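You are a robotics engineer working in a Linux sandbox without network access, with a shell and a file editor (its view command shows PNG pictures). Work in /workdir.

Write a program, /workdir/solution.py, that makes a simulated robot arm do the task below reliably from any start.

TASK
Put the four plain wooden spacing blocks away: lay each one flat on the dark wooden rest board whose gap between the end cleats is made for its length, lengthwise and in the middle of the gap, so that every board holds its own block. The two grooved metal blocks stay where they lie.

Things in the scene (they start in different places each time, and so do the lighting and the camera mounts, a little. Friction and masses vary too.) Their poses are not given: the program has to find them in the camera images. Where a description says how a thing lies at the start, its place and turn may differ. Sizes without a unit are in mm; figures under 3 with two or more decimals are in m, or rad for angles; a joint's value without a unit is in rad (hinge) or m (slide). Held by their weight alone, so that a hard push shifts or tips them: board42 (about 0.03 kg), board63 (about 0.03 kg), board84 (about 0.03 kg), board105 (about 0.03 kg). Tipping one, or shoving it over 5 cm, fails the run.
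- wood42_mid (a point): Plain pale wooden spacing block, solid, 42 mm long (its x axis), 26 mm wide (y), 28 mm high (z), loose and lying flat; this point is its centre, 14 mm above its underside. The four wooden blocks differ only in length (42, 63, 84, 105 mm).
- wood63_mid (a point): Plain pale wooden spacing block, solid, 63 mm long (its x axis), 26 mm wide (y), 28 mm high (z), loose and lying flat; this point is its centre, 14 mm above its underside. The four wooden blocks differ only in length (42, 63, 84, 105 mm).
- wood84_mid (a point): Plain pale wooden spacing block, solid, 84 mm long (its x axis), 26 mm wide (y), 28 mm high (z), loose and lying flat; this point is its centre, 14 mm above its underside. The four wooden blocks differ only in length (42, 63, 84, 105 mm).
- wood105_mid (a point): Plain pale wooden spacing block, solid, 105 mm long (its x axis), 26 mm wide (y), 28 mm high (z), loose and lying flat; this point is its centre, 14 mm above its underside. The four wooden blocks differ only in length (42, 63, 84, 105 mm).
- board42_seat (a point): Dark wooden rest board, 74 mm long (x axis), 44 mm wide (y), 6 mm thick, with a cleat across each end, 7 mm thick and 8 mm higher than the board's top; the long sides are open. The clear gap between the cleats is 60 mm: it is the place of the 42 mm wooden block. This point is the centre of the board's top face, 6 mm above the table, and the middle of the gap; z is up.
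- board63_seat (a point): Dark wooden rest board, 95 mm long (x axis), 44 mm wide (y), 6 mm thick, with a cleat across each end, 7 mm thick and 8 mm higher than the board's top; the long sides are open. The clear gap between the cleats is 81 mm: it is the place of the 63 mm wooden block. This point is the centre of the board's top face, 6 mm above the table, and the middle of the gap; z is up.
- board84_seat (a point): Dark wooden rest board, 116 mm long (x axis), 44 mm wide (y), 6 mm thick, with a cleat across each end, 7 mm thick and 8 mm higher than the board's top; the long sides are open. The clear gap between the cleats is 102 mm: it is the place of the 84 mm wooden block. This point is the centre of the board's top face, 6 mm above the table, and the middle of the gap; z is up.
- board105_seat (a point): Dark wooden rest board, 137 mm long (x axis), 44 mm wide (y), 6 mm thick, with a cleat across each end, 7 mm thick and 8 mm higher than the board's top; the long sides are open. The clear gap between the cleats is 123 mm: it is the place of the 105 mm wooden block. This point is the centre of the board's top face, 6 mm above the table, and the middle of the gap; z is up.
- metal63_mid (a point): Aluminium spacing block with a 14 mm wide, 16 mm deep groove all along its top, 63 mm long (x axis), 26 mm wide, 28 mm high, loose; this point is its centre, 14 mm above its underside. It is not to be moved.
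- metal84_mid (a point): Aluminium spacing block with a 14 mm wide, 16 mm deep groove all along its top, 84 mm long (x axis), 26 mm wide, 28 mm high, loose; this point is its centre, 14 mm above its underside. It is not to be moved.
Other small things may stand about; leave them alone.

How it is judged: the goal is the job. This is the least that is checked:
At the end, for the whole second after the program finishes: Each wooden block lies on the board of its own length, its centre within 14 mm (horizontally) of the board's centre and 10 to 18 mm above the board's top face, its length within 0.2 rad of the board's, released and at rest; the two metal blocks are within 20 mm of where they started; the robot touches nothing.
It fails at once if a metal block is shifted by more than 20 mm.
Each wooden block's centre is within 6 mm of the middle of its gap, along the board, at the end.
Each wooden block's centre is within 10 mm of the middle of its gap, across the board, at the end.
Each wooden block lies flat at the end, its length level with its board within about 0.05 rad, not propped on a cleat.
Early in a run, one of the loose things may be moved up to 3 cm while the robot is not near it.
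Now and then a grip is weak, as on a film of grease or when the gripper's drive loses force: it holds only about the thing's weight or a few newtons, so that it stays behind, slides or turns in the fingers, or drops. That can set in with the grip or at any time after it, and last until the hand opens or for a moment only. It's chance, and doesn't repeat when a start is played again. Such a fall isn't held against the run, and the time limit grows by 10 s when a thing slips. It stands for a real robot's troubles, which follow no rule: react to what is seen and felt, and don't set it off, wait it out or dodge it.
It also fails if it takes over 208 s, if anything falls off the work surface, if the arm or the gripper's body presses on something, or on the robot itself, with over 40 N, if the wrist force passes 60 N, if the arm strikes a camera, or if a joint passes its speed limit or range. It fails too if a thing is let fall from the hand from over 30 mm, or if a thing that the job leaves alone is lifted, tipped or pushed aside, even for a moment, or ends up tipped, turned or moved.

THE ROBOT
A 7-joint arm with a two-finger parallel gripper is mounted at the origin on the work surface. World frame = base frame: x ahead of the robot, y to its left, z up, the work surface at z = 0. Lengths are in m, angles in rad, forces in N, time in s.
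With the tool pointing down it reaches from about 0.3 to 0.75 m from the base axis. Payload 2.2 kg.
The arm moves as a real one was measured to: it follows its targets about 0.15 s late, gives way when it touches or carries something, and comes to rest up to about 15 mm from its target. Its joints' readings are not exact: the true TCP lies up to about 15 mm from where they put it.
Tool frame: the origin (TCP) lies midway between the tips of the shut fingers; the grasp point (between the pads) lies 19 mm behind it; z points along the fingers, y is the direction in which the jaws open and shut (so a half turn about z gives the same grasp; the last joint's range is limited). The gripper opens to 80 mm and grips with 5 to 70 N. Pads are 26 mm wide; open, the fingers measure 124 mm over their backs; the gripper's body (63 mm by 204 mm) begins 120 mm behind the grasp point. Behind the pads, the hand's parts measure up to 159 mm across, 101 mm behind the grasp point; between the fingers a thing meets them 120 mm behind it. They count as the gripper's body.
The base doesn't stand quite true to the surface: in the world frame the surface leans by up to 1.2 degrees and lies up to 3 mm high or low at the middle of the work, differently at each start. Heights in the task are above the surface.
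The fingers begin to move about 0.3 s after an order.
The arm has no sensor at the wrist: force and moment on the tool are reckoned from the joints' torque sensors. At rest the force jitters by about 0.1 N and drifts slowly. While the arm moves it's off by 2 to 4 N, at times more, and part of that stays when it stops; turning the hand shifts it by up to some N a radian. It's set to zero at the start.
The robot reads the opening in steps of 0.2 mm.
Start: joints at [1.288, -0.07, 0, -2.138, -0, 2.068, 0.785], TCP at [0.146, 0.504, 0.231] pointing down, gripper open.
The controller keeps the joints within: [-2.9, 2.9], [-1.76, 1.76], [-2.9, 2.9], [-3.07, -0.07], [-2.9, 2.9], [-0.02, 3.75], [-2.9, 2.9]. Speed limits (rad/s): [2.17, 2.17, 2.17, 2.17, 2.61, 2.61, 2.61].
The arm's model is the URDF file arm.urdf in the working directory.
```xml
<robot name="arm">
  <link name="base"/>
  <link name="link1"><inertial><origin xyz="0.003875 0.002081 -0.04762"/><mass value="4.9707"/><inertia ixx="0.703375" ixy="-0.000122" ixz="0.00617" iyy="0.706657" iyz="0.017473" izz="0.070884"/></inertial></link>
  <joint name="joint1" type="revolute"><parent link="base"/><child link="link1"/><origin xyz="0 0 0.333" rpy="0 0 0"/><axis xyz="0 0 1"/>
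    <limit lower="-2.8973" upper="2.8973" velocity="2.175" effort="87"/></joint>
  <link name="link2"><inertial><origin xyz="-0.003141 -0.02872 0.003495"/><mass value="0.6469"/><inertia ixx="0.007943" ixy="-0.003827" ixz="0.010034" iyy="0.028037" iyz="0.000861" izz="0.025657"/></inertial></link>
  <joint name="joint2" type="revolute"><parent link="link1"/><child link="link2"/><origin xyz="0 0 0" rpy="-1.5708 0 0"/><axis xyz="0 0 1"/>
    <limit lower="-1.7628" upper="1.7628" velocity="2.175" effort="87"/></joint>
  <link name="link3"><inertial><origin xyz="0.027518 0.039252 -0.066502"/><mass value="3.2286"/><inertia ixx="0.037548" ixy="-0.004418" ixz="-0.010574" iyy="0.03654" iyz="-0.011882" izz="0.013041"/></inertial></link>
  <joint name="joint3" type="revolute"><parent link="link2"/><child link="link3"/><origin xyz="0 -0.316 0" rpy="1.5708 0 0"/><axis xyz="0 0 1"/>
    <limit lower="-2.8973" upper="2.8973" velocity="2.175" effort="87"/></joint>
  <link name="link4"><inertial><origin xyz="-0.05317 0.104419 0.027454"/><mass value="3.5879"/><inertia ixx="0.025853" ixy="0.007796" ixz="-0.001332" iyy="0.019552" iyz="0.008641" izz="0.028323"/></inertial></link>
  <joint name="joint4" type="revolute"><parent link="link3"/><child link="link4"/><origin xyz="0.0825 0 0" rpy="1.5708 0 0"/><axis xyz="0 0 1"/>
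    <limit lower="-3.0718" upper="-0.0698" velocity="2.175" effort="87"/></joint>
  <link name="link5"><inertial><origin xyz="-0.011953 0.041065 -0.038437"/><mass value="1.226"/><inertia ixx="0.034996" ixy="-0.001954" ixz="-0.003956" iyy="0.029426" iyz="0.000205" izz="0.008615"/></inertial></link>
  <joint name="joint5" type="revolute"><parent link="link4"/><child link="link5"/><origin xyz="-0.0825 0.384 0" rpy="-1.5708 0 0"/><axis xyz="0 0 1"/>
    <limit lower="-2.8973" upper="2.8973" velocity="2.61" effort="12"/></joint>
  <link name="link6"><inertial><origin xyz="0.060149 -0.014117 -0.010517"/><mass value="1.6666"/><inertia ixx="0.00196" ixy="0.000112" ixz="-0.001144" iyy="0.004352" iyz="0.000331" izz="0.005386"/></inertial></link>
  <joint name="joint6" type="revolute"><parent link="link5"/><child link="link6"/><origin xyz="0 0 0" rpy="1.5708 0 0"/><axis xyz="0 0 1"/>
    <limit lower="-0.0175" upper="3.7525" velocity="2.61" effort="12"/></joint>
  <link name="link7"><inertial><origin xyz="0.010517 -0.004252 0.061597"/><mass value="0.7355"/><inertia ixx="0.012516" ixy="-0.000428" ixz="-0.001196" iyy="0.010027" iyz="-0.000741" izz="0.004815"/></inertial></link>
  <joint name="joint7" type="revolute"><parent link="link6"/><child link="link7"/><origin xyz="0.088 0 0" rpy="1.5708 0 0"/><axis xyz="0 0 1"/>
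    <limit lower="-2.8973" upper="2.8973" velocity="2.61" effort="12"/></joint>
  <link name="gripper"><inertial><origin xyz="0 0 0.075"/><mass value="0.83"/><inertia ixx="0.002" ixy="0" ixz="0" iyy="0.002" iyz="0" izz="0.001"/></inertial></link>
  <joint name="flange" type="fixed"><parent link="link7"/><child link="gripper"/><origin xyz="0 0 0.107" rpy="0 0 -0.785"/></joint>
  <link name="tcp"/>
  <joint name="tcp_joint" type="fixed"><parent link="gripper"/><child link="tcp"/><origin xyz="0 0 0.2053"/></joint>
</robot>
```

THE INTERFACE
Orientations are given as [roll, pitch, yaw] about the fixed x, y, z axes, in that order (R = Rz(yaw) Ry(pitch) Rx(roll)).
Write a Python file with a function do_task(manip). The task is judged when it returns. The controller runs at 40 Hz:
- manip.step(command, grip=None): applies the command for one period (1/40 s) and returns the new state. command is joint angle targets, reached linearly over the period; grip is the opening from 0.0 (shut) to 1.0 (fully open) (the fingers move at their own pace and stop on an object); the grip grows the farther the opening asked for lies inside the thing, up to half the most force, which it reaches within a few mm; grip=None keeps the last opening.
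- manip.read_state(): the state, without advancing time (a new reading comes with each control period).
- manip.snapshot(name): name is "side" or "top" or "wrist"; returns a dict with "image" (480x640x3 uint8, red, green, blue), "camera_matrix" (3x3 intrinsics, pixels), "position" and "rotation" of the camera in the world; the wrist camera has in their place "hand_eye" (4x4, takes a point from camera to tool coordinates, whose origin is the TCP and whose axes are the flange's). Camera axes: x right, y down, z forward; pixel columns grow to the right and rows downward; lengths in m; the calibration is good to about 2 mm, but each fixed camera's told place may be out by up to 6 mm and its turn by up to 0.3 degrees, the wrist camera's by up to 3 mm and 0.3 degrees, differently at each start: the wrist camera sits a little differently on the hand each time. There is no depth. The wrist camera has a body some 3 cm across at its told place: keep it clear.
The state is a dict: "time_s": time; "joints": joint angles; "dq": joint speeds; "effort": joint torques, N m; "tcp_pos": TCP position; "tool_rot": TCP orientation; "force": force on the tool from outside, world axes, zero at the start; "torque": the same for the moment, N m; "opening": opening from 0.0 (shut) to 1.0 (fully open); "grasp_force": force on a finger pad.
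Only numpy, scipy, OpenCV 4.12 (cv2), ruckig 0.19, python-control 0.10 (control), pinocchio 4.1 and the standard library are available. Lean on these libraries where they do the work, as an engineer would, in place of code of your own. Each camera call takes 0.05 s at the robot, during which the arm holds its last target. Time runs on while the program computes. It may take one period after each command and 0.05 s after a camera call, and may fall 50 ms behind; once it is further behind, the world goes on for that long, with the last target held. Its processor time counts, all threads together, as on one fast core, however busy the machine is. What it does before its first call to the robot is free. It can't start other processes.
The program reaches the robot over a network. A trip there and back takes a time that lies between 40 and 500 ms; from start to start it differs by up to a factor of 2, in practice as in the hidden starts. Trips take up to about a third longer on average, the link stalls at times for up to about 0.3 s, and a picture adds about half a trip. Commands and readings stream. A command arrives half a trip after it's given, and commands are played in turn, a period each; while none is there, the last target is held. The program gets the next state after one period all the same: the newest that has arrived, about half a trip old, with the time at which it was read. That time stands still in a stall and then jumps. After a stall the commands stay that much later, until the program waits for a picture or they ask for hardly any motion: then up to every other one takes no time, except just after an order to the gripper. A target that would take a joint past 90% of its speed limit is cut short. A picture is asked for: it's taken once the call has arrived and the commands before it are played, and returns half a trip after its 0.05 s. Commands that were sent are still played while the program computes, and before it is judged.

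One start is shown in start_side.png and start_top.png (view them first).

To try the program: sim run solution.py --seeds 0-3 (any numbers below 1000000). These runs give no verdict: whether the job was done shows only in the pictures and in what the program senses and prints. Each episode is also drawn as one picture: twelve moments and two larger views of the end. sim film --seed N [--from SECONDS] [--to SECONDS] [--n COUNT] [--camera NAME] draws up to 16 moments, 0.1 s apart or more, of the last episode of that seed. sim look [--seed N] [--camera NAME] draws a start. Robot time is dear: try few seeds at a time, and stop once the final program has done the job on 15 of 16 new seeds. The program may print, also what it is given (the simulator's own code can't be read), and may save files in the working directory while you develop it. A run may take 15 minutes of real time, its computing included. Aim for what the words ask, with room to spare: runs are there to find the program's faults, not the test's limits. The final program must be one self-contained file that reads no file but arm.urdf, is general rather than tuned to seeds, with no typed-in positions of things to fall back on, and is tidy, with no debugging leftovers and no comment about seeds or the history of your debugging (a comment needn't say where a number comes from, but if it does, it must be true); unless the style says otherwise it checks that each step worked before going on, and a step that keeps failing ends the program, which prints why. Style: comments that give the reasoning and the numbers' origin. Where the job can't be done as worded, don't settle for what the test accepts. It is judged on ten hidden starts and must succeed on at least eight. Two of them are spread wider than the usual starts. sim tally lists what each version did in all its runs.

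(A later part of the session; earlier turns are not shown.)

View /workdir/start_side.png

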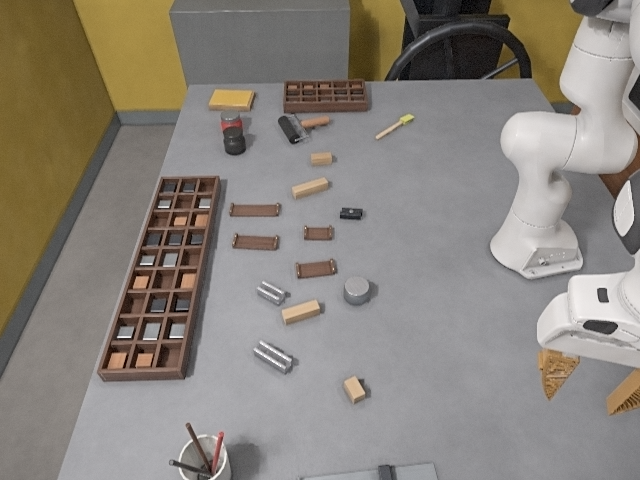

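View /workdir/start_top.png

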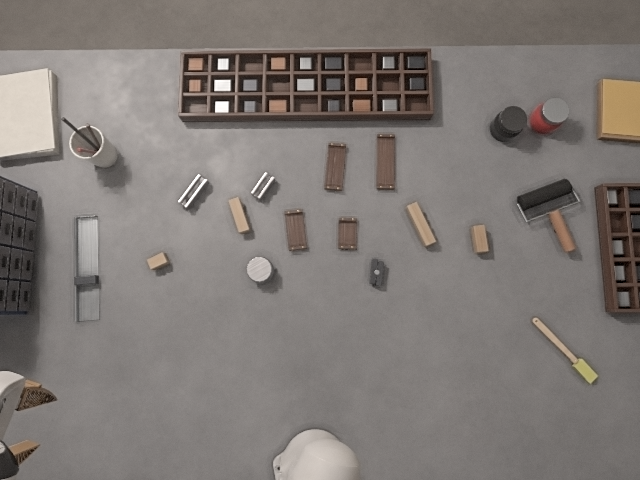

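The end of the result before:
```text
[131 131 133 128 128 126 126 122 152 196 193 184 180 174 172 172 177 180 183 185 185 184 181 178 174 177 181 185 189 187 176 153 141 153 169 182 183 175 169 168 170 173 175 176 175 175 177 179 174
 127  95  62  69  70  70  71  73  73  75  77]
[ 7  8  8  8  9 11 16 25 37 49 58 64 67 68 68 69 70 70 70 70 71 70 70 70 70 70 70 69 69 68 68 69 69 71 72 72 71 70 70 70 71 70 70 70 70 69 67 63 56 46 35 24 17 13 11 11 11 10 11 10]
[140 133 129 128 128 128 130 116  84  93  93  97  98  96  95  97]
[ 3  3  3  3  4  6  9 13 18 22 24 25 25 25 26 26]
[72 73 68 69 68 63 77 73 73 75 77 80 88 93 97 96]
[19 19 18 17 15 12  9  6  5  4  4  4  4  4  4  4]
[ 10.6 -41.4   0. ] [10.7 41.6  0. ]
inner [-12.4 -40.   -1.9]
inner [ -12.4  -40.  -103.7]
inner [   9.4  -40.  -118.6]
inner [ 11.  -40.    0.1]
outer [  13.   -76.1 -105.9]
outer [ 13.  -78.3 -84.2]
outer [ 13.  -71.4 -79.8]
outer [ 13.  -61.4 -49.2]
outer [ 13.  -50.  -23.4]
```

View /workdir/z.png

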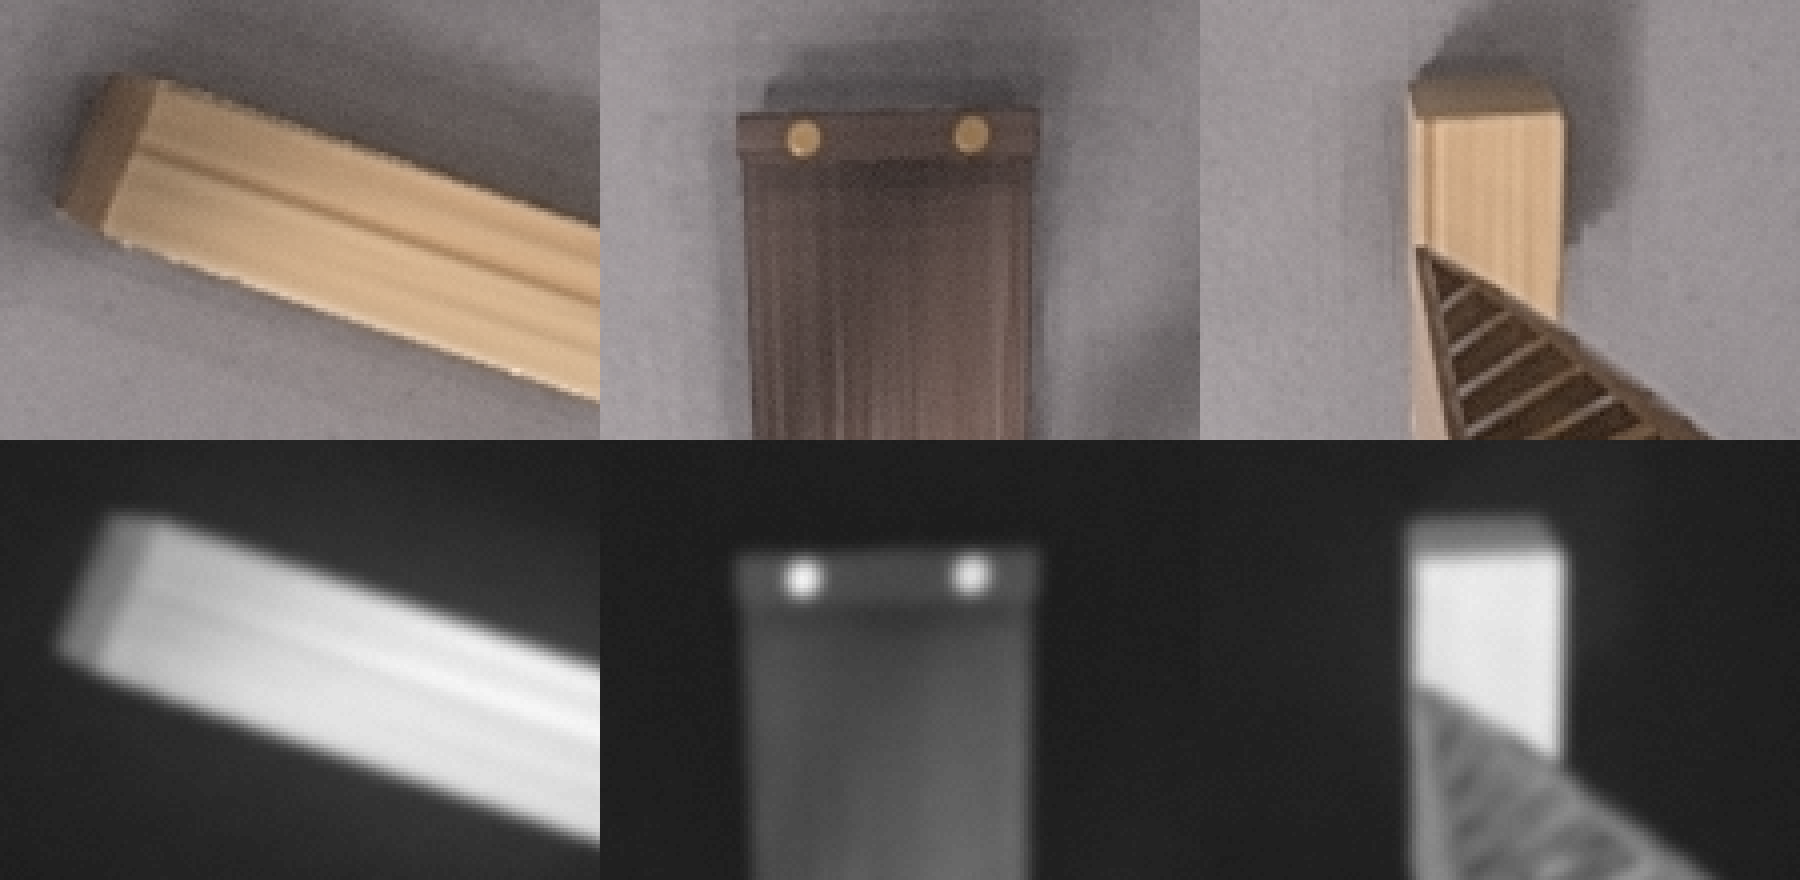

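```bash
cd /workdir; cat > solution.py <<'E'
"""Lay each of four wooden spacing blocks in the middle of its own rest board.

The top camera only tells which thing lies roughly where. All close work is measured with the
wrist camera, by fitting the things' known shapes to the picture. Block and board are then seen
by one camera from one place, so the errors of the joint readings and of the mounts cancel.

Units are m, rad, N and s. Poses are 4x4 matrices; a thing's x axis runs along its length.
"""
import os
from itertools import product

import cv2
import numpy as np
import pinocchio as pin
import ruckig
from scipy.optimize import linear_sum_assignment
from scipy.spatial import cKDTree
from scipy.spatial.transform import Rotation

cv2.setNumThreads(1)  # The processor time of all threads is charged, so more gain nothing.

# From the task's description.
LENGTHS = (0.042, 0.063, 0.084, 0.105)
BLOCK_WIDTH, BLOCK_HEIGHT = 0.026, 0.028
BOARD_WIDTH, BOARD_THICKNESS = 0.044, 0.006
CLEAT_THICKNESS, CLEAT_HEIGHT, END_PLAY = 0.007, 0.008, 0.009
FULL_OPENING = 0.080
PERIOD = 1 / 40

# 6 mm of play on each side of a block. No wider, as other things may stand 2 cm beside it.
OPEN = BLOCK_WIDTH + 0.012
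# 10 mm inside the block gives the full grip, and the jaws close visibly if the block is lost.
SHUT = BLOCK_WIDTH - 0.010
# Fingertips this far below the block's centre: pads on 21 mm of it, tips 7 mm off the ground.
GRIP_DEPTH = 0.007
# Fingertips above the table while travelling: a held block clears the 5 cm high clutter.
TRAVEL_HEIGHT = 0.090
# A laid block is accepted within about two thirds of what the task allows (6 mm, 10 mm, 0.2).
ALONG_OK, ACROSS_OK, TURN_OK = 0.004, 0.0065, 0.12
# Share of an outline that must lie on edges for the thing to count as seen (see View.search).
MIN_MATCH = 0.45
TRIES = 5


class Setback(Exception):
    """A step did not work; the block can be tried again."""


class Failure(Exception):
    """The job cannot go on."""


# ---------------------------------------------------------------------------------- geometry

def pose(position=(0, 0, 0), rpy=(0, 0, 0)):
    return pin.SE3(pin.rpy.rpyToMatrix(*map(float, rpy)), np.array(position, float)).homogeneous


def apply(transform, points):
    return np.asarray(points) @ transform[:3, :3].T + transform[:3, 3]


def yaw_of(transform):
    return np.arctan2(transform[1, 0], transform[0, 0])


def wrap(angle, period=2 * np.pi):
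    return (angle + period / 2) % period - period / 2


def facing_out(thing):
    """The same pose, end for end if need be, with x away from the base: joint 7 stays in range."""
    return thing if thing[:2, 0] @ thing[:2, 3] >= 0 else thing @ pose(rpy=(0, 0, np.pi))


def tool_over(thing, z, along=0.0, across=0.0):
    """Tool pose pointing down at height z, jaws across the thing, offset in the thing's axes."""
    level = pose([thing[0, 3], thing[1, 3], z], (0, 0, yaw_of(thing)))
    return level @ pose((along, across, 0), (np.pi, 0, 0))


def raised(transform, height):
    return pose((0, 0, height)) @ transform


# ------------------------------------------------------------------------------------ shapes
# An outline has one row per point: place (3), direction along the edge (3), direction out of
# the thing (3), and the number of the side that the point belongs to.

def edge(start, end, outward, side, shares):
    start, end = np.array(start), np.array(end)
    along = (end - start) / np.linalg.norm(end - start)
    rest = np.tile([*along, *outward, side], (len(shares), 1))
    return np.hstack([start + np.outer(shares, end - start), rest])


class Block:
    """A wooden block about its centre. After a fall it may have rolled onto a 28 mm face."""

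    def __init__(self, length, rolled=False):
        self.name = f"{length * 1000:.0f} mm block"
        self.length = length
        section = (BLOCK_HEIGHT, BLOCK_WIDTH) if rolled else (BLOCK_WIDTH, BLOCK_HEIGHT)
        self.half = np.array([length, *section]) / 2
        self.rest_height = self.half[2]
        self.corners = np.array(list(product((-1, 1), repeat=3))) * self.half

    def outline(self, eye):
        """The edges between a face that the eye sees and one that it does not."""
        rows = []
        for (axis, a, b), sign_a, sign_b in product(((0, 1, 2), (1, 0, 2)), (-1, 1), (-1, 1)):
            if (sign_a * eye[a] > self.half[a]) != (sign_b * eye[b] > self.half[b]):
                outward = np.zeros(3)
                outward[[a, b]] = sign_a, sign_b
                middle, reach = outward * self.half, np.eye(3)[axis] * self.half
                # The corners are left out: the picture's blur rounds them off.
                shares = np.linspace(0.08, 0.92, 14) if axis == 0 else np.linspace(0.2, 0.8, 8)
                rows.append(edge(middle - reach, middle + reach, outward,
                                 2 * axis + (sign_a > 0), shares))
        return np.vstack(rows)


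class Board:
    """A rest board about the middle of its seat."""

    # Measured in wrist pictures: each cleat has two brass screw heads, which show even in glare.
    SCREW_OFFSET, SCREW_RADIUS = 0.0123, 0.0026

    def __init__(self, length):
        self.name = f"board for the {length * 1000:.0f} mm block"
        self.gap = length + 2 * END_PLAY
        self.length = self.gap + 2 * CLEAT_THICKNESS
        self.rest_height = BOARD_THICKNESS
        screws = []
        for end, side, angle in product((-1, 1), (-1, 1), np.arange(4) * np.pi / 2):
            out = np.array([np.cos(angle), np.sin(angle), 0])
            centre = (end * (self.gap + CLEAT_THICKNESS) / 2, side * self.SCREW_OFFSET, CLEAT_HEIGHT)
            screws.append([*(centre + self.SCREW_RADIUS * out), -out[1], out[0], 0, *out,
                           2 + (end > 0)])
        self.screws = np.array(screws)

    def outline(self, eye):
        rows = [self.screws]
        for sign in (-1, 1):
            # Where the eye sees an upright face, the outline is that face's lower edge.
            y = sign * BOARD_WIDTH / 2
            z = -BOARD_THICKNESS if sign * eye[1] > BOARD_WIDTH / 2 else 0
            rows.append(edge((-self.gap / 2, y, z), (self.gap / 2, y, z), (0, sign, 0),
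                             sign > 0, np.linspace(0.05, 0.95, 14)))
            x = sign * self.length / 2
            z = -BOARD_THICKNESS if sign * eye[0] > self.length / 2 else CLEAT_HEIGHT
            # The ends are sampled away from the screws, whose colour bleeds over the edge.
            rows.append(edge((x, -y, z), (x, y, z), (sign, 0, 0),
                             2 + (sign > 0), np.linspace(0.42, 0.58, 4)))
        return np.vstack(rows)


def finger_corners(opening, side):
    """Hull of a finger in tool axes: a wedge 26 mm wide, its taper measured in wrist pictures."""
    profile = ((0, 0), (0.002, 0), (0.040, -0.085), (0.040, -0.120), (0, -0.120))
    return np.array([(x, side * (opening / 2 + y), z) for x in (-0.013, 0.013) for y, z in profile])


# ------------------------------------------------------------------------------------ vision

class View:
    """One picture and its camera's pose in the world.

    Edges are taken from red minus blue. That is high on wood and near zero on the grey table,
    lit or shaded, so shadows make no false outlines.
    """

    def __init__(self, picture, camera):
        self.intrinsics = np.asarray(picture["camera_matrix"])
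        self.camera = camera
        rgb = picture["image"].astype(np.float32)
        # Most of any picture is table, so the median tint is that of the light.
        sample = rgb[::8, ::8].reshape(-1, 3) + 1
        self.rgb = rgb / np.median(sample / sample.mean(1, keepdims=True), axis=0)
        self.warmth = cv2.GaussianBlur(self.rgb[..., 0] - self.rgb[..., 2], (0, 0), 0.7)
        # `fall` points from wood to table, in grey levels per pixel.
        self.fall = -np.dstack([cv2.Sobel(self.warmth, -1, 1, 0),
                                cv2.Sobel(self.warmth, -1, 0, 1)]) / 8
        # Scaled by the steepest fall nearby, any edge peaks near 1, whether bright or dim.
        # The floor lies above the noise of bare table.
        steepest = cv2.dilate(np.hypot(self.fall[..., 0], self.fall[..., 1]), np.ones((7, 7)))
        self.edges = self.fall / np.maximum(steepest, 1.5)[..., None]
        self.hidden = np.ones(rgb.shape[:2], np.uint8)
        self.hidden[4:-4, 4:-4] = 0

    def project(self, points):
        rays = (points - self.camera[:3, 3]) @ self.camera[:3, :3] @ self.intrinsics.T
        return rays[..., :2] / rays[..., 2:]

    def at_height(self, pixels, z):
        """The world points at height z that are seen in these pixels."""
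        pixels = np.atleast_2d(pixels)
        rays = np.c_[pixels, np.ones(len(pixels))] @ np.linalg.inv(self.intrinsics).T
        rays = rays @ self.camera[:3, :3].T
        return self.camera[:3, 3] + rays * (z - self.camera[2, 3]) / rays[:, 2:]

    def saturation(self):
        """Warmth relative to brightness: 0.1 to 0.2 on wood, about 0 on the table."""
        return self.warmth / cv2.GaussianBlur(self.rgb[..., 0] + self.rgb[..., 2] + 10, (0, 0), 1)

    def hide(self, corners):
        """Ignore what lies behind this convex body, and the 4 pixels its colour bleeds into."""
        hull = cv2.convexHull(self.project(corners).round().astype(np.int32))
        cv2.fillConvexPoly(self.hidden, hull, 1)
        cv2.polylines(self.hidden, [hull], True, 1, thickness=8)

    def _index(self, pixels):
        height, width = self.hidden.shape
        whole = np.rint(pixels).astype(int)
        return whole[..., 1].clip(0, height - 1), whole[..., 0].clip(0, width - 1)

    def _outline(self, shape, where):
        """A posed shape's outline: its own points, their pixels, outward normals and sides."""
        rows = shape.outline(apply(np.linalg.inv(where), self.camera[:3, 3]))
        points = rows[:, :3]
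        pixels = self.project(apply(where, points))
        along = self.project(apply(where, points + 1e-3 * rows[:, 3:6])) - pixels
        outward = self.project(apply(where, points + 1e-3 * rows[:, 6:9])) - pixels
        normals = along[:, ::-1] * (1, -1) / np.linalg.norm(along, axis=1, keepdims=True)
        normals *= np.sign((normals * outward).sum(1, keepdims=True))
        return points, pixels, normals, rows[:, 9].astype(int)

    def _matches(self, shape, where, shifts):
        """How well the outline lies on edges (0 to 1), for each shift in the picture.

        The weakest side counts for half: a block of another length fits on the other three.
        """
        _, pixels, normals, sides = self._outline(shape, where)
        index = self._index(pixels + shifts[:, None])
        seen = 1.0 - self.hidden[index]
        support = np.einsum("spk,pk->sp", self.edges[index], normals).clip(0) ** 2 * seen
        member = np.eye(4)[sides]
        counts = seen @ member
        by_side = support @ member / np.maximum(counts, 1)
        weakest = np.where(counts >= 2, by_side, 1).min(1)
        # Little in sight proves little: the match fades once two thirds of it are hidden.
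        in_sight = np.minimum(3 * seen.mean(1), 1) ** 2
        return in_sight * (weakest + by_side.mean(1)) / 2

    def match(self, shape, where):
        return self._matches(shape, where, np.zeros((1, 2)))[0]

    def search(self, shape, guess, radius, turns=(0,)):
        """Try all places within `radius` of the guess, at these turns; the best one's pose."""
        centre = self.project(guess[:3, 3])
        reach = radius * self.intrinsics[0, 0] / np.linalg.norm(guess[:3, 3] - self.camera[:3, 3])
        # Colour edges are blurred over about 5 pixels, so steps of 2 miss none.
        steps = 2.0 * np.arange(-(reach // 2) - 1, reach // 2 + 2)
        shifts = np.dstack(np.meshgrid(steps, steps)).reshape(-1, 2)
        shifts = shifts[np.linalg.norm(shifts, axis=1) <= reach + 2]
        best, found = -1, guess
        for turn in turns:
            trial = guess @ pose(rpy=(0, 0, turn))
            matches = self._matches(shape, trial, shifts)
            if matches.max() > best:
                trial[:3, 3] = self.at_height(centre + shifts[matches.argmax()], guess[2, 3])[0]
                best, found = matches.max(), trial
        return found

    def _edge_offsets(self, pixels, normals, reach):
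        """Pixels along each normal to the nearest clear edge, and whether there is one."""
        steps = np.arange(-2 * reach, 2 * reach + 0.01, 0.25)
        line = (pixels[:, None] + steps[:, None] * normals[:, None]).astype(np.float32)
        fall = np.einsum("psk,pk->ps", cv2.remap(self.fall, line, None, cv2.INTER_CUBIC), normals)
        fall = cv2.GaussianBlur(fall, (9, 1), 2)
        peak = np.zeros(fall.shape, bool)
        peak[:, 1:-1] = (fall[:, 1:-1] >= fall[:, :-2]) & (fall[:, 1:-1] > fall[:, 2:])
        merit = peak * np.sqrt((fall - 0.7).clip(0)) * np.exp(-0.5 * (steps / reach) ** 2)
        usable = (merit.max(1) > 0) & (self.hidden[self._index(pixels)] == 0)
        return steps[merit.argmax(1)], usable

    def fit(self, shape, guess, doubt):
        """Pull the outline onto the edges by robust Gauss-Newton; returns (pose, match).

        `doubt` is the guess's standard deviation along and about the shape's own axes. It
        holds still what a single picture does not show well.
        """
        def moved(change):
            return guess @ pose(change[:3] * doubt[:3], change[3:] * doubt[3:])

        change = np.zeros(6)
        for reach in (4, 3, 2, 2, 1.5, 1.5):
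            points, pixels, normals, _ = self._outline(shape, moved(change))
            offsets, usable = self._edge_offsets(pixels, normals, reach)
            slopes = np.array([
                ((self.project(apply(moved(change + nudge), points)) - pixels) * normals).sum(1)
                for nudge in 0.01 * np.eye(6)]) / 0.01
            weighted = slopes * usable / (1 + (2 * offsets / reach) ** 2)
            change += np.linalg.solve(weighted @ slopes.T + np.eye(6), weighted @ offsets - change)
        return moved(change), self.match(shape, moved(change))


# Doubts for View.fit. The height is left to the picture (a known size gives the distance) only
# where the wrist camera sees the whole thing. Table and hand are level to about a degree.
FROM_AFAR = np.array([0.01, 0.01, 0.001, 0.001, 0.001, 0.2])
WHOLE = np.array([0.01, 0.01, 0.015, 0.015, 0.015, 0.2])
KNOWN_HEIGHT = np.array([0.01, 0.01, 0.0007, 0.005, 0.005, 0.05])
FALLEN = np.array([0.01, 0.01, 0.010, 0.1, 0.15, 0.2])
IN_HAND = np.array([0.01, 0.002, 0.003, 0.005, 0.03, 0.02])
SLIPPED = np.array([0.02, 0.002, 0.010, 0.005, 0.2, 0.02])


def wooden_patches(view):
    """Yield (pose on the table, hue) of each wood-coloured patch of a fitting size in reach.

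    Hue is where green lies between blue (0) and red (1), against the table around the patch.
    """
    saturation = view.saturation()
    # The light's tint varies over the table; a median over 20 cm finds it.
    tint = cv2.medianBlur((saturation * 500 + 100).clip(0, 255).astype(np.uint8), 81)
    wood = saturation - np.minimum((tint - 100.0) / 500, 0.03) > 0.05
    count, labels, stats, _ = cv2.connectedComponentsWithStats(wood.astype(np.uint8))
    for label in range(1, count):
        left, top, width, height, area = stats[label]
        if not 60 < area < 3000:  # The things cover 200 to 1200 pixels.
            continue
        rows, columns = np.nonzero(labels == label)
        spots = view.at_height(np.c_[columns, rows], 0.01)[:, :2]
        centre = spots.mean(0)
        if not 0.28 < np.linalg.norm(centre) < 0.80:
            continue
        axis = np.linalg.eigh(np.cov(spots.T))[1][:, 1]
        around = np.s_[max(top - 12, 0):top + height + 12, max(left - 12, 0):left + width + 12]
        table = np.median(view.rgb[around][~wood[around]], axis=0)
        red, green, blue = view.rgb[rows, columns].mean(0) / table
        yield pose((*centre, 0), (0, 0, np.arctan2(axis[1], axis[0]))), (green - blue) / (red - blue)


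def identify(view, shapes):
    """Give each shape its own patch in a fixed camera's view; returns their poses."""
    patches = list(wooden_patches(view))
    scores = np.zeros((len(shapes), len(patches) + len(shapes)))
    poses = {}
    for (i, shape), (j, (place, hue)) in product(enumerate(shapes), enumerate(patches)):
        # Hues measured in top pictures. A wooden tool handle of a block's size lies in between.
        off_colour = abs(hue - (0.52 if isinstance(shape, Block) else 0.30))
        if off_colour < 0.17:
            guess = view.search(shape, raised(place, shape.rest_height), 0.02, (-0.2, 0, 0.2))
            poses[i, j], match = view.fit(shape, guess, FROM_AFAR)
            scores[i, j] = match - 3 * max(off_colour - 0.06, 0)
    found = []
    for i, j in zip(*linear_sum_assignment(scores, maximize=True)):
        if scores[i, j] < 0.3:
            raise Setback(f"the {shapes[i].name} is not to be seen")
        found.append(facing_out(poses[i, j]))
    return found


def clutter(view):
    """Spots on the table where something lies: sharp steps of brightness in the overview."""
    light = cv2.GaussianBlur(np.log(view.rgb.mean(2) + 10), (0, 0), 1)
    # Soft shadows and glare change by less than 5 % a pixel.
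    rows, columns = np.nonzero(np.hypot(*np.gradient(light))[::2, ::2] > 0.05)
    return view.at_height(2 * np.c_[columns, rows], 0.02)[:, :2]


def mount_error(view):
    """Shift of the wrist camera, in tool axes, that puts the open fingertips where it sees them."""
    coloured = view.saturation() > 0.08
    shifts = []
    for side in (-1, 1):
        tip = np.array([0.0106, side * 0.0415, 0])  # Its near corner, measured in wrist pictures.
        left, top = view.project(tip).round().astype(int) - 12
        rows, columns = np.nonzero(coloured[top:top + 25, left:left + 25])
        if len(rows) and rows.min() > 0:  # Otherwise something wooden lies behind the tip.
            pixel = (left + columns[rows <= rows.min() + 1].mean(), top + rows.min())
            shifts.append(tip - view.at_height(pixel, 0)[0])
    return np.mean(shifts, axis=0) if shifts else np.zeros(3)


# --------------------------------------------------------------------------------------- arm

class Arm:
    """Moves of the tool, with the joints' friction fed forward.

    At rest the arm behaves like springs, at the flange and in the joints, that pull against dry
    friction; that leaves it some 5 mm short. The figures fit its logged resting errors. Friction
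    is taken at three quarters of what was measured, since too much would make it overshoot.
    """

    FLANGE_SPRING = np.diag([750, 750, 750, 15, 15, 15])
    JOINT_SPRING = np.diag([40, 30, 50, 25, 35, 25, 10])
    FRICTION = 0.75 * np.array([0.9, 1.0, 0.75, 0.55, 0.4, 0.78, 0.33])

    def __init__(self, manip):
        self.model = pin.buildModelFromUrdf(os.path.join(os.path.dirname(__file__), "arm.urdf"))
        self.data = self.model.createData()
        self.tcp, self.flange = self.model.getFrameId("tcp"), self.model.getFrameId("gripper")
        self.manip = manip
        self.state = manip.read_state()
        self.plan = np.array(self.state["joints"])  # Where the joints are meant to be.
        self.command = self.plan.copy()
        self.heading = np.zeros(7)  # Which way each joint last moved, -1 to 1.
        self.load = np.zeros(7)  # Steady torque that the springs must add, learnt at rest.
        self.jaws = FULL_OPENING
        self.trip = 0.5  # The network's round trip: the worst case until a picture has timed it.

    def _forward(self, joints):
        pin.framesForwardKinematics(self.model, self.data, joints)
        return self.data.oMf[self.tcp].homogeneous

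    def _jacobian(self, joints, frame):
        return pin.computeFrameJacobian(self.model, self.data, joints, frame,
                                        pin.LOCAL_WORLD_ALIGNED)

    def _stiffness(self, joints):
        jacobian = self._jacobian(joints, self.flange)
        return jacobian.T @ self.FLANGE_SPRING @ jacobian + self.JOINT_SPRING

    def _inverse(self, goal, joints):
        """Damped Newton steps from nearby joints. Joint 3, the spare one, is left as it is."""
        joints, free = joints.copy(), [0, 1, 3, 4, 5, 6]
        for _ in range(3):
            now = self._forward(joints)
            error = np.r_[goal[:3, 3] - now[:3, 3], pin.log3(goal[:3, :3] @ now[:3, :3].T)]
            jacobian = self._jacobian(joints, self.tcp)[:, free]
            joints[free] += np.linalg.solve(jacobian.T @ jacobian + 1e-4 * np.eye(6),
                                            jacobian.T @ error)
            joints[3] = min(joints[3], -0.65)  # The elbow is straight, and singular, at -0.47.
        return joints.clip(self.model.lowerPositionLimit + 0.1, self.model.upperPositionLimit - 0.1)

    @staticmethod
    def to_polar(tool):
        """Radius, bearing, height, tilts and turn. Paths straight in these go round the base."""
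        x, y, z = tool[:3, 3]
        bearing = np.arctan2(y, x)
        roll, pitch, yaw = Rotation.from_matrix(tool[:3, :3] @ np.diag([1, -1, -1])).as_euler("xyz")
        return np.array([np.hypot(x, y), bearing, z, roll, pitch, wrap(yaw - bearing)])

    @staticmethod
    def from_polar(polar):
        radius, bearing, z, roll, pitch, turn = polar
        return pose((radius * np.cos(bearing), radius * np.sin(bearing), z),
                    (np.pi + roll, pitch, bearing + turn))

    @property
    def tool(self):
        return self._forward(np.asarray(self.state["joints"]))

    @property
    def planned(self):
        return self._forward(self.plan)

    @property
    def opening(self):
        return self.state["opening"] * FULL_OPENING

    def holds_block(self):
        return self.jaws == SHUT and self.opening > BLOCK_WIDTH - 0.005

    def _step(self):
        self.state = self.manip.step(self.command, self.jaws / FULL_OPENING)

    def hold(self, seconds):
        for _ in range(round(seconds / PERIOD)):
            self._step()

    def _hold_until_steady(self, key, tolerance):
        """Wait, 2 s at most, for a reading to stop changing. A stalled link does not count."""
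        for _ in range(20):
            before = self.state
            self.hold(0.1)
            if (self.state["time_s"] > before["time_s"] + 0.05
                    and np.abs(np.subtract(self.state[key], before[key])).max() < tolerance):
                return

    def settle(self):
        self.hold(self.trip + 0.2)  # The arm follows 0.15 s late.
        self._hold_until_steady("tcp_pos", 0.0002)

    def set_jaws(self, opening):
        self.jaws = opening
        self.hold(self.trip + 0.5)  # The fingers start 0.3 s late.
        self._hold_until_steady("opening", 0.003)

    def snapshot(self, camera):
        asked = self.state["time_s"]
        picture = self.manip.snapshot(camera)
        self.state = self.manip.read_state()
        # A picture takes a trip and a half plus 0.05 s.
        self.trip += 0.4 * (min((self.state["time_s"] - asked - 0.05) / 1.5, 0.7) - self.trip)
        return picture

    def path(self, goal, bow=0.0):
        """Polar tool coordinates as a function of progress (0 to 1), bowed outwards by `bow`."""
        start, end = self.to_polar(self.planned), self.to_polar(goal)
        return lambda s: start + s * (end - start) + np.eye(6)[0] * bow * np.sin(np.pi * s)

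    def move(self, goal, speed=0.3, bow=0.0, stop_if=None):
        """Stream a move without waiting for the arm; False if `stop_if` cut it short."""
        path = self.path(goal, bow)
        samples = np.array([path(s) for s in np.linspace(0, 1, 11)])
        rates = 10 * np.abs(np.diff(samples, axis=0)).max(0)
        length = np.linalg.norm(rates[:3] * (1, samples[:, 0].max(), 1))
        # Bearing and turn are joints 1 and 7; 1.2 rad/s is about half of their limits.
        pace = 1 / max(length / speed, rates[1] / 1.2, rates[5] / 1.2, 0.1)
        ramp = 0.15 if length < 0.015 else 0.35
        timing = ruckig.Ruckig(1, PERIOD)
        now, then = ruckig.InputParameter(1), ruckig.OutputParameter(1)
        now.current_position, now.target_position = [0.0], [1.0]
        now.max_velocity, now.max_acceleration = [pace], [pace / ramp]
        now.max_jerk = [3 * pace / ramp ** 2]
        completed, result = True, ruckig.Result.Working
        while result == ruckig.Result.Working:
            result = timing.update(now, then)
            seed = self.plan.copy()
            # Joint 3 eases back to zero over 20 cm of path, which keeps the elbow up.
            seed[2] *= 1 - (then.new_position[0] - now.current_position[0]) * length / 0.2
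            then.pass_to_input(now)
            joints = self._inverse(self.from_polar(path(min(then.new_position[0], 1))), seed)
            self.heading = (self.heading + (joints - self.plan) / 0.001).clip(-1, 1)
            self.plan = joints
            wanted = joints + np.linalg.solve(self._stiffness(joints),
                                              self.load + self.FRICTION * self.heading)
            self.command = self.command + (wanted - self.command).clip(-1.7 * PERIOD, 1.7 * PERIOD)
            self._step()
            if completed and stop_if and stop_if():
                completed = False
                now.control_interface = ruckig.ControlInterface.Velocity
        return completed

    def replan_from_rest(self):
        """Take the plan up where the arm really is. What the springs still pull is the load."""
        self.plan = np.array(self.state["joints"])
        pull = self._stiffness(self.plan) @ (self.command - self.plan)
        self.load = (pull - self.FRICTION * self.heading).clip(-2.5, 2.5)

    def trim(self, goal, tolerance=0.001):
        """Nudge the free, resting tool onto the goal. Height matters less than place."""
        for _ in range(5):
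            self.replan_from_rest()
            error = np.linalg.inv(goal) @ self.tool
            # A turn counts by what it does to the end of the longest block.
            miss = np.linalg.norm([*error[:2, 3], error[2, 3] / 2, yaw_of(error) * 0.05])
            if miss < tolerance:
                return
            self.move(goal, speed=0.08)
            self.settle()
            tolerance += 0.0003  # Do not hunt for ever against the friction.
        if miss > 0.004:
            raise Setback(f"the arm stays {miss * 1000:.0f} mm off its goal")

    def lower(self, goal):
        """Go down slowly and come to rest; False if something bore up against the tool.

        The force reading is off by up to 4 N in motion, so it takes 7 N to stop the move. The arm
        yields about 1 mm a newton: at this speed the longest delay adds about 25 N at worst.
        """
        limit = self.state["force"][2] + 7

        def blocked():
            return self.state["force"][2] > limit

        completed = self.move(goal, speed=0.035, stop_if=blocked)
        self.settle()
        if not completed and not blocked():
            self.move(goal, speed=0.02, stop_if=blocked)
            self.settle()
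        return not blocked()


# --------------------------------------------------------------------------------------- job

class Pair:
    """A block, its board, and where each was last seen."""

    def __init__(self, length):
        self.block, self.board = Block(length), Board(length)
        self.block_pose = self.board_pose = None
        self.in_hand = None  # The held block's pose in tool axes.
        self.astray = False  # The block fell, or may have: it can lie anyhow near block_pose.


class Job:
    def __init__(self, manip):
        self.arm = Arm(manip)
        self.pairs = [Pair(length) for length in LENGTHS]
        self.table_points = {}
        self.hand_eye = self.clutter = None

    # ---- looking

    def fixed_view(self, camera):
        picture = self.arm.snapshot(camera)
        return View(picture, pose(picture["position"], picture["rotation"]))

    def wrist_view(self):
        self.arm.hold(0.45)  # Played before the picture is taken, so the arm has stopped by then.
        picture = self.arm.snapshot("wrist")
        view = View(picture, self.arm.tool @ self.hand_eye)
        for side in (-1, 1):
            view.hide(apply(self.arm.tool, finger_corners(self.arm.opening, side)))
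        return view

    def survey(self):
        """Correct the wrist camera's mount and find all eight things, roughly."""
        picture = self.arm.snapshot("wrist")
        told = np.array(picture["hand_eye"])
        self.hand_eye = pose(mount_error(View(picture, told))) @ told
        shapes = [shape for pair in self.pairs for shape in (pair.block, pair.board)]
        for camera in ("top", "side", "top"):
            view = self.fixed_view(camera)
            try:
                poses = iter(identify(view, shapes))
            except Setback as setback:
                print(f"{camera} camera: {setback}")
                continue
            for pair in self.pairs:
                pair.block_pose, pair.board_pose = next(poses), next(poses)
            self.clutter = clutter(view)
            return
        raise Failure("the fixed cameras do not show all four blocks and boards")

    def table_height(self, thing):
        """The table's height under a thing as the joints reckon it, from all close looks so far.

        A plane is fitted to the points (good to 3 mm) and drawn towards z = 0 by what the task
        allows: some 15 mm of height and 0.02 of lean about the middle of the arm's reach.
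        """
        points = np.reshape(list(self.table_points.values()), (-1, 3))
        terms = np.c_[np.ones(len(points)), points[:, 0] - 0.52, points[:, 1]]
        prior = np.diag((0.003 / np.array([0.015, 0.02, 0.02])) ** 2)
        plane = np.linalg.solve(terms.T @ terms + prior, terms.T @ points[:, 2])
        return plane @ (1, thing[0, 3] - 0.52, thing[1, 3])

    def viewpoint(self, thing, across=0.0):
        """Tool pose that has the thing nearly under the wrist camera, ahead of the fingers."""
        return tool_over(thing, self.table_height(thing) + TRAVEL_HEIGHT, -0.065, across)

    def find(self, view, shape, guess):
        """Pose of a thing lying on the table near the guess, or None.

        It may have been moved by 3 cm, and the top camera and the joints may differ by 2.5 cm.
        """
        guess = pose((*guess[:2, 3], self.table_height(guess) + shape.rest_height),
                     (0, 0, yaw_of(guess)))
        best, found = MIN_MATCH, None
        for rise, turns in ((0, 1), (0.012, 4), (-0.012, 4)):
            start = view.search(shape, raised(guess, rise), 0.055, 0.08 * np.arange(-turns, turns + 1))
            fitted, match = view.fit(shape, start, WHOLE)
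            if match > best:
                best, found = match, fitted
            if best > 0.7:  # A sure match: no need to try other heights and turns.
                break
        if found is not None:
            self.table_points[shape.name] = found[:3, 3] - (0, 0, shape.rest_height)
        return found

    def find_anyhow(self, view, pair, radius):
        """Look for a block that may have turned, rolled or come to lie on a board."""
        best, found = MIN_MATCH, None
        guess = pose((*pair.block_pose[:2, 3], self.table_height(pair.block_pose) + 0.017))
        for turns in np.arange(36).reshape(6, 6) * np.pi / 36:
            start = view.search(pair.block, guess, radius, turns)
            for rolled in (False, True):
                block = Block(pair.block.length, rolled)
                fitted, match = view.fit(block, view.search(block, start, 0.01), FALLEN)
                if match > best:
                    best, found = match, (block, facing_out(fitted))
        if found:
            pair.block, pair.block_pose = found
        return bool(found)

    def recover(self, pair):
        """Find a stray block from high up, where the wrist camera sees half a metre of table."""
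        spot = pair.block_pose[:3, 3]
        outward = pose(spot, (0, 0, np.arctan2(spot[1], spot[0])))
        for height, radius in ((0.20, 0.09), (0.30, 0.20)):
            back = np.clip(np.hypot(*spot[:2]) - 0.32, 0, 0.08)
            self.travel(tool_over(outward, height, -back))
            if self.find_anyhow(self.wrist_view(), pair, radius):
                return
        raise Setback("it is not to be seen near where it was last")

    def see_held(self, view, pair):
        """Measure how the block sits in the fingers, and mask it in the view."""
        self.check_grip(pair)
        tool = self.arm.tool
        found, best = view.fit(pair.block, tool @ pair.in_hand, IN_HAND)
        if best < MIN_MATCH:
            # It can only have slid along the pads or turned about the jaws' axis.
            for drop, tilt in product((0, 0.007, 0.014), (0, -0.3, 0.3, -0.6, 0.6)):
                guess = raised(tool @ pair.in_hand, -drop) @ pose(rpy=(0, tilt, 0))
                fitted, match = view.fit(pair.block, guess, SLIPPED)
                if match > best + 0.05:
                    found, best = fitted, match
        if best >= MIN_MATCH:
            pair.in_hand = np.linalg.inv(tool) @ found
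        view.hide(apply(tool @ pair.in_hand, pair.block.corners))

    # ---- moving

    def rise(self):
        here = self.arm.planned
        height = self.table_height(here) + TRAVEL_HEIGHT - here[2, 3]
        if height > 0.01:
            self.arm.move(raised(here, height), speed=0.15)

    def travel(self, goal):
        self.rise()
        self.arm.move(goal)

    def check_grip(self, pair):
        if not self.arm.holds_block():
            pair.block_pose, pair.astray = self.arm.tool @ pair.in_hand, True
            raise Setback("it slipped out of the fingers")

    def carry(self, pair, goal):
        """Carry the block over bare table where possible, so that a fall would hit nothing."""
        arm = self.arm
        things = cKDTree(self.clutter)

        def risk(bow):
            polar = np.array([*map(arm.path(goal, bow), np.linspace(0, 1, 30))])
            if bow and not 0.3 < polar[10:20, 0].min() <= polar[10:20, 0].max() < 0.68:
                return np.inf
            spots = polar[:, :1] * np.c_[np.cos(polar[:, 1]), np.sin(polar[:, 1])]
            nearness = np.exp(-(things.query(spots[1:])[0] / 0.05) ** 2)
            return (nearness + 0.1) @ np.linalg.norm(np.diff(spots, axis=0), axis=1)

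        def lost():
            if arm.holds_block():
                pair.block_pose = arm.tool @ pair.in_hand
            return not arm.holds_block()

        self.rise()
        if not arm.move(goal, 0.25, min(0.04 * np.arange(-6, 5), key=risk), stop_if=lost):
            pair.astray = True
            raise Setback("it slipped out of the fingers")

    # ---- the steps for one block

    def locate(self, pair):
        if pair.astray:
            self.recover(pair)
        self.travel(self.viewpoint(pair.block_pose))
        view = self.wrist_view()
        if pair.astray:
            found = pair.block_pose if self.find_anyhow(view, pair, 0.02) else None
        else:
            found = self.find(view, pair.block, pair.block_pose)
        pair.astray = found is None
        if pair.astray:
            raise Setback("it is not where it was seen")
        pair.block_pose = found

    def pick(self, pair):
        arm = self.arm
        # A second look with the fingertips 12 mm over the block takes out the error of the way.
        hover = pair.block_pose[2, 3] + BLOCK_HEIGHT / 2 + 0.012
        arm.move(tool_over(pair.block_pose, arm.planned[2, 3]))
        arm.move(tool_over(pair.block_pose, hover), speed=0.15)
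        view = self.wrist_view()
        found, match = view.fit(pair.block, view.search(pair.block, pair.block_pose, 0.008),
                                KNOWN_HEIGHT)
        if match < MIN_MATCH:
            pair.astray = True
            raise Setback("it is not under the fingers")
        pair.block_pose = found
        arm.trim(tool_over(found, hover), 0.0015)
        if not arm.lower(tool_over(found, found[2, 3] - GRIP_DEPTH)):
            if arm.tool[2, 3] > found[2, 3] + 0.003:
                pair.astray = True
                raise Setback("the fingers met something on the way down")
            arm.move(raised(arm.tool, 0.003), speed=0.05)  # Deep enough: just lift the tips clear.
        arm.set_jaws(SHUT)
        if not abs(arm.opening - 0.027) < 0.005:
            pair.astray = True
            arm.set_jaws(max(OPEN, arm.opening + 0.006))
            raise Setback("the jaws did not close on its width")
        # The jaws centre and align the block; its place along them and its tilt remain.
        seen = np.linalg.inv(arm.tool) @ found
        pair.in_hand = pose(seen[:3, 3] * (1, 0, 1), (np.pi, -np.arcsin(seen[2, 0]), 0))
        spots = apply(np.linalg.inv(found), np.c_[self.clutter, np.zeros(len(self.clutter))])
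        self.clutter = self.clutter[(np.abs(spots) > pair.block.half + 0.02)[:, :2].any(1)]

    def seated(self, pair):
        """Tool pose that lays the held block level in the middle of its board."""
        board = pair.board_pose
        tilt = -np.arcsin(pair.in_hand[2, 0])
        # The hand leans by up to 0.35 to level a block that has turned in it. With more, a
        # fingertip's corner would touch first; the block drops flat through the rest.
        lean = np.clip(tilt, -0.35, 0.35) if abs(tilt) > 0.05 else 0.0
        height = pair.block.half @ (abs(np.sin(tilt - lean)), 0, np.cos(tilt - lean))
        centre = tool_over(board, board[2, 3] + height) @ pose(rpy=(0, -lean, -yaw_of(pair.in_hand)))
        return centre @ pose(-pair.in_hand[:3, 3])

    def place(self, pair):
        arm = self.arm
        # From 58 mm to one side, towards the table's middle, the block hides none of the board.
        self.carry(pair, self.viewpoint(pair.board_pose, -np.copysign(0.058, pair.board_pose[1, 3])))
        view = self.wrist_view()
        self.see_held(view, pair)
        found = self.find(view, pair.board, pair.board_pose)
        if found is None:  # Glare or the block may hide it: look from higher up.
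            arm.move(raised(self.viewpoint(pair.board_pose), 0.10))
            view = self.wrist_view()
            self.see_held(view, pair)
            found = self.find(view, pair.board, pair.board_pose)
        if found is None:
            raise Setback("its board is not where it was seen")
        pair.board_pose = found

        # 22 mm over the seat, clear of the cleats, block and far cleat show in one picture.
        hover = 0.022
        self.carry(pair, raised(self.seated(pair), TRAVEL_HEIGHT - 0.015))
        arm.move(raised(self.seated(pair), hover), speed=0.15)
        view = self.wrist_view()
        self.see_held(view, pair)
        found, match = view.fit(pair.board, view.search(pair.board, found, 0.006), KNOWN_HEIGHT)
        if match >= MIN_MATCH:
            pair.board_pose = found
        seat = self.seated(pair)
        arm.trim(raised(seat, hover), 0.002)
        if arm.lower(raised(seat, 0.005)):
            arm.trim(raised(seat, 0.005), 0.0012)
            self.touch_down(pair, seat)
        self.check_grip(pair)
        pair.block_pose = arm.tool @ pair.in_hand
        # Take the push off first, or the fingers would spring down as they open.
        arm.move(raised(arm.planned, max(arm.tool[2, 3] - arm.planned[2, 3] - 0.002, 0)), speed=0.05)
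        arm.set_jaws(OPEN)
        if arm.opening < OPEN - 0.003:
            arm.set_jaws(OPEN)
        if arm.opening < OPEN - 0.003:
            raise Failure("the jaws do not open")

    def touch_down(self, pair, seat):
        """Aim ever deeper until the board stops the block: the arm then lags behind its plan."""
        arm = self.arm
        free = arm.state["force"][2]
        for depth in (0.005, 0.009, 0.013, 0.018):
            arm.move(raised(seat, -depth), speed=0.02)
            arm.settle()
            self.check_grip(pair)
            lag, push = arm.tool[2, 3] - arm.planned[2, 3], arm.state["force"][2] - free
            if lag > 0.005 or (lag > 0.0025 and push > 2):
                return
        raise Setback("no board was felt under it")

    def inspect(self, pair):
        """Look at the laid block; a Setback unless it lies well within the tolerances."""
        self.travel(self.viewpoint(pair.board_pose))
        view = self.wrist_view()
        guess = raised(pair.board_pose, pair.block.rest_height)
        block, match = view.fit(pair.block, view.search(pair.block, guess, 0.035, (-0.1, 0, 0.1)), WHOLE)
        if match < MIN_MATCH:
            pair.astray = True
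            raise Setback("it is not to be seen on its board")
        pair.block_pose = block
        view.hide(apply(block, pair.block.corners))
        board = self.find(view, pair.board, pair.board_pose)
        if board is not None:
            pair.board_pose = board
        # A block this near the middle cannot reach a cleat, so it lies flat as well.
        error = np.linalg.inv(pair.board_pose) @ block
        along, across, turn = error[0, 3], error[1, 3], wrap(yaw_of(error), np.pi)
        report = (f"{along * 1000:+.1f} mm along, {across * 1000:+.1f} mm across, {turn:+.3f} rad, "
                  f"centre {error[2, 3] * 1000:.0f} mm over the seat")
        if abs(along) > ALONG_OK or abs(across) > ACROSS_OK or abs(turn) > TURN_OK:
            raise Setback(f"it lies badly: {report}")
        self.say(pair, report)

    def say(self, pair, text):
        print(f"{self.arm.state['time_s']:5.1f} s  {pair.block.name}: {text}")

    def put_away(self, pair, laid=False):
        """Lay the block, or only check it if it is laid already, and mend what goes wrong."""
        arm = self.arm
        for attempt in range(TRIES):
            try:
                if attempt or not laid:
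                    if not arm.holds_block():
                        arm.jaws = OPEN
                        if pair.astray or not laid:  # Otherwise `inspect` has just measured it.
                            self.locate(pair)
                        laid = False
                        self.pick(pair)
                    self.place(pair)
                    laid = True
                self.inspect(pair)
                return
            except Setback as setback:
                self.say(pair, setback)
        raise Failure(f"the {pair.block.name} is not on its board after {TRIES} tries")

    def run(self):
        self.survey()
        waiting, done = list(self.pairs), []
        while waiting:
            here = self.arm.planned[:2, 3]
            pair = min(waiting, key=lambda p: np.linalg.norm(p.block_pose[:2, 3] - here))
            self.put_away(pair)
            waiting.remove(pair)
            done.append(pair)
        # Something may have disturbed the earlier ones since they were checked.
        for pair in done[-2::-1]:
            self.put_away(pair, laid=True)


def do_task(manip):
    job = Job(manip)
    try:
        job.run()
        print("Done: each block was seen lying in the middle of its own board.")
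    except Failure as failure:
        print(f"Stopped: {failure}.")
    job.rise()
    job.arm.settle()
E
mkdir -p tops; for s in $(seq 19 70); do f=$(sim look --seed $s --camera top | awk '{print $2}'); cp $f tops/$s.png; done; for s in 1 2 3 4 5 6; do cp pics/look_$s.png tops/$s.png; done; for s in $(seq 7 18); do cp pics/look_$((s+1)).png tops/$s.png; done
cat > t5.py <<'E'
from solution import *
import solution as S,time,sys
K=np.array([[499.64,0,316.7],[0,499.64,232.6],[0,0,1]])
shapes=[c(l) for l in LENGTHS for c in (Block,Board)]
o=S.linear_sum_assignment
def lsa(s,**k):
    r=o(s,**k);t=s.copy();t[r]=0;print(' sc',s[r].round(2),'alt',t.max(1).round(2),end='');S.r=r;return r
S.linear_sum_assignment=lsa
T=[]
for s in range(1,71):
    im=cv2.imread(f'tops/{s}.png');t=time.process_time()
    v=View(dict(image=im[...,::-1],camera_matrix=K),pose([.335,-.01,1.2],[-2.995,0,-1.571]))
    print(s,end='')
    try:P=identify(v,shapes)
    except Setback as e:print(e);P=[]
    t=time.process_time()-t
    h=np.array([p[1] for p in wooden_patches(v)]+[9]*8);j=S.r[1]
    print(' blk %.2f-%.2f brd %.2f-%.2f'%(h[j[::2]].min(),h[j[::2]].max(),h[j[1::2]].min(),h[j[1::2]].max()),np.delete(h,j)[:-8].round(2),'%.1fs'%t)
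    for sh,p in zip(shapes,P):
        px=v.project(p[:3,3]).astype(int);cv2.putText(im,sh.name.split(' mm')[0].split()[-1],tuple(px+[8,0]),0,.4,(0,255,0) if isinstance(sh,Block) else (255,255,0))
    T.append(im[100:350,80:580])
for n in (0,1):cv2.imwrite(f'm{n}.png',np.vstack([np.hstack(T[k:k+4]) for k in range(14+28*n,42+28*n,4)]))
E
python3 t5.py
```

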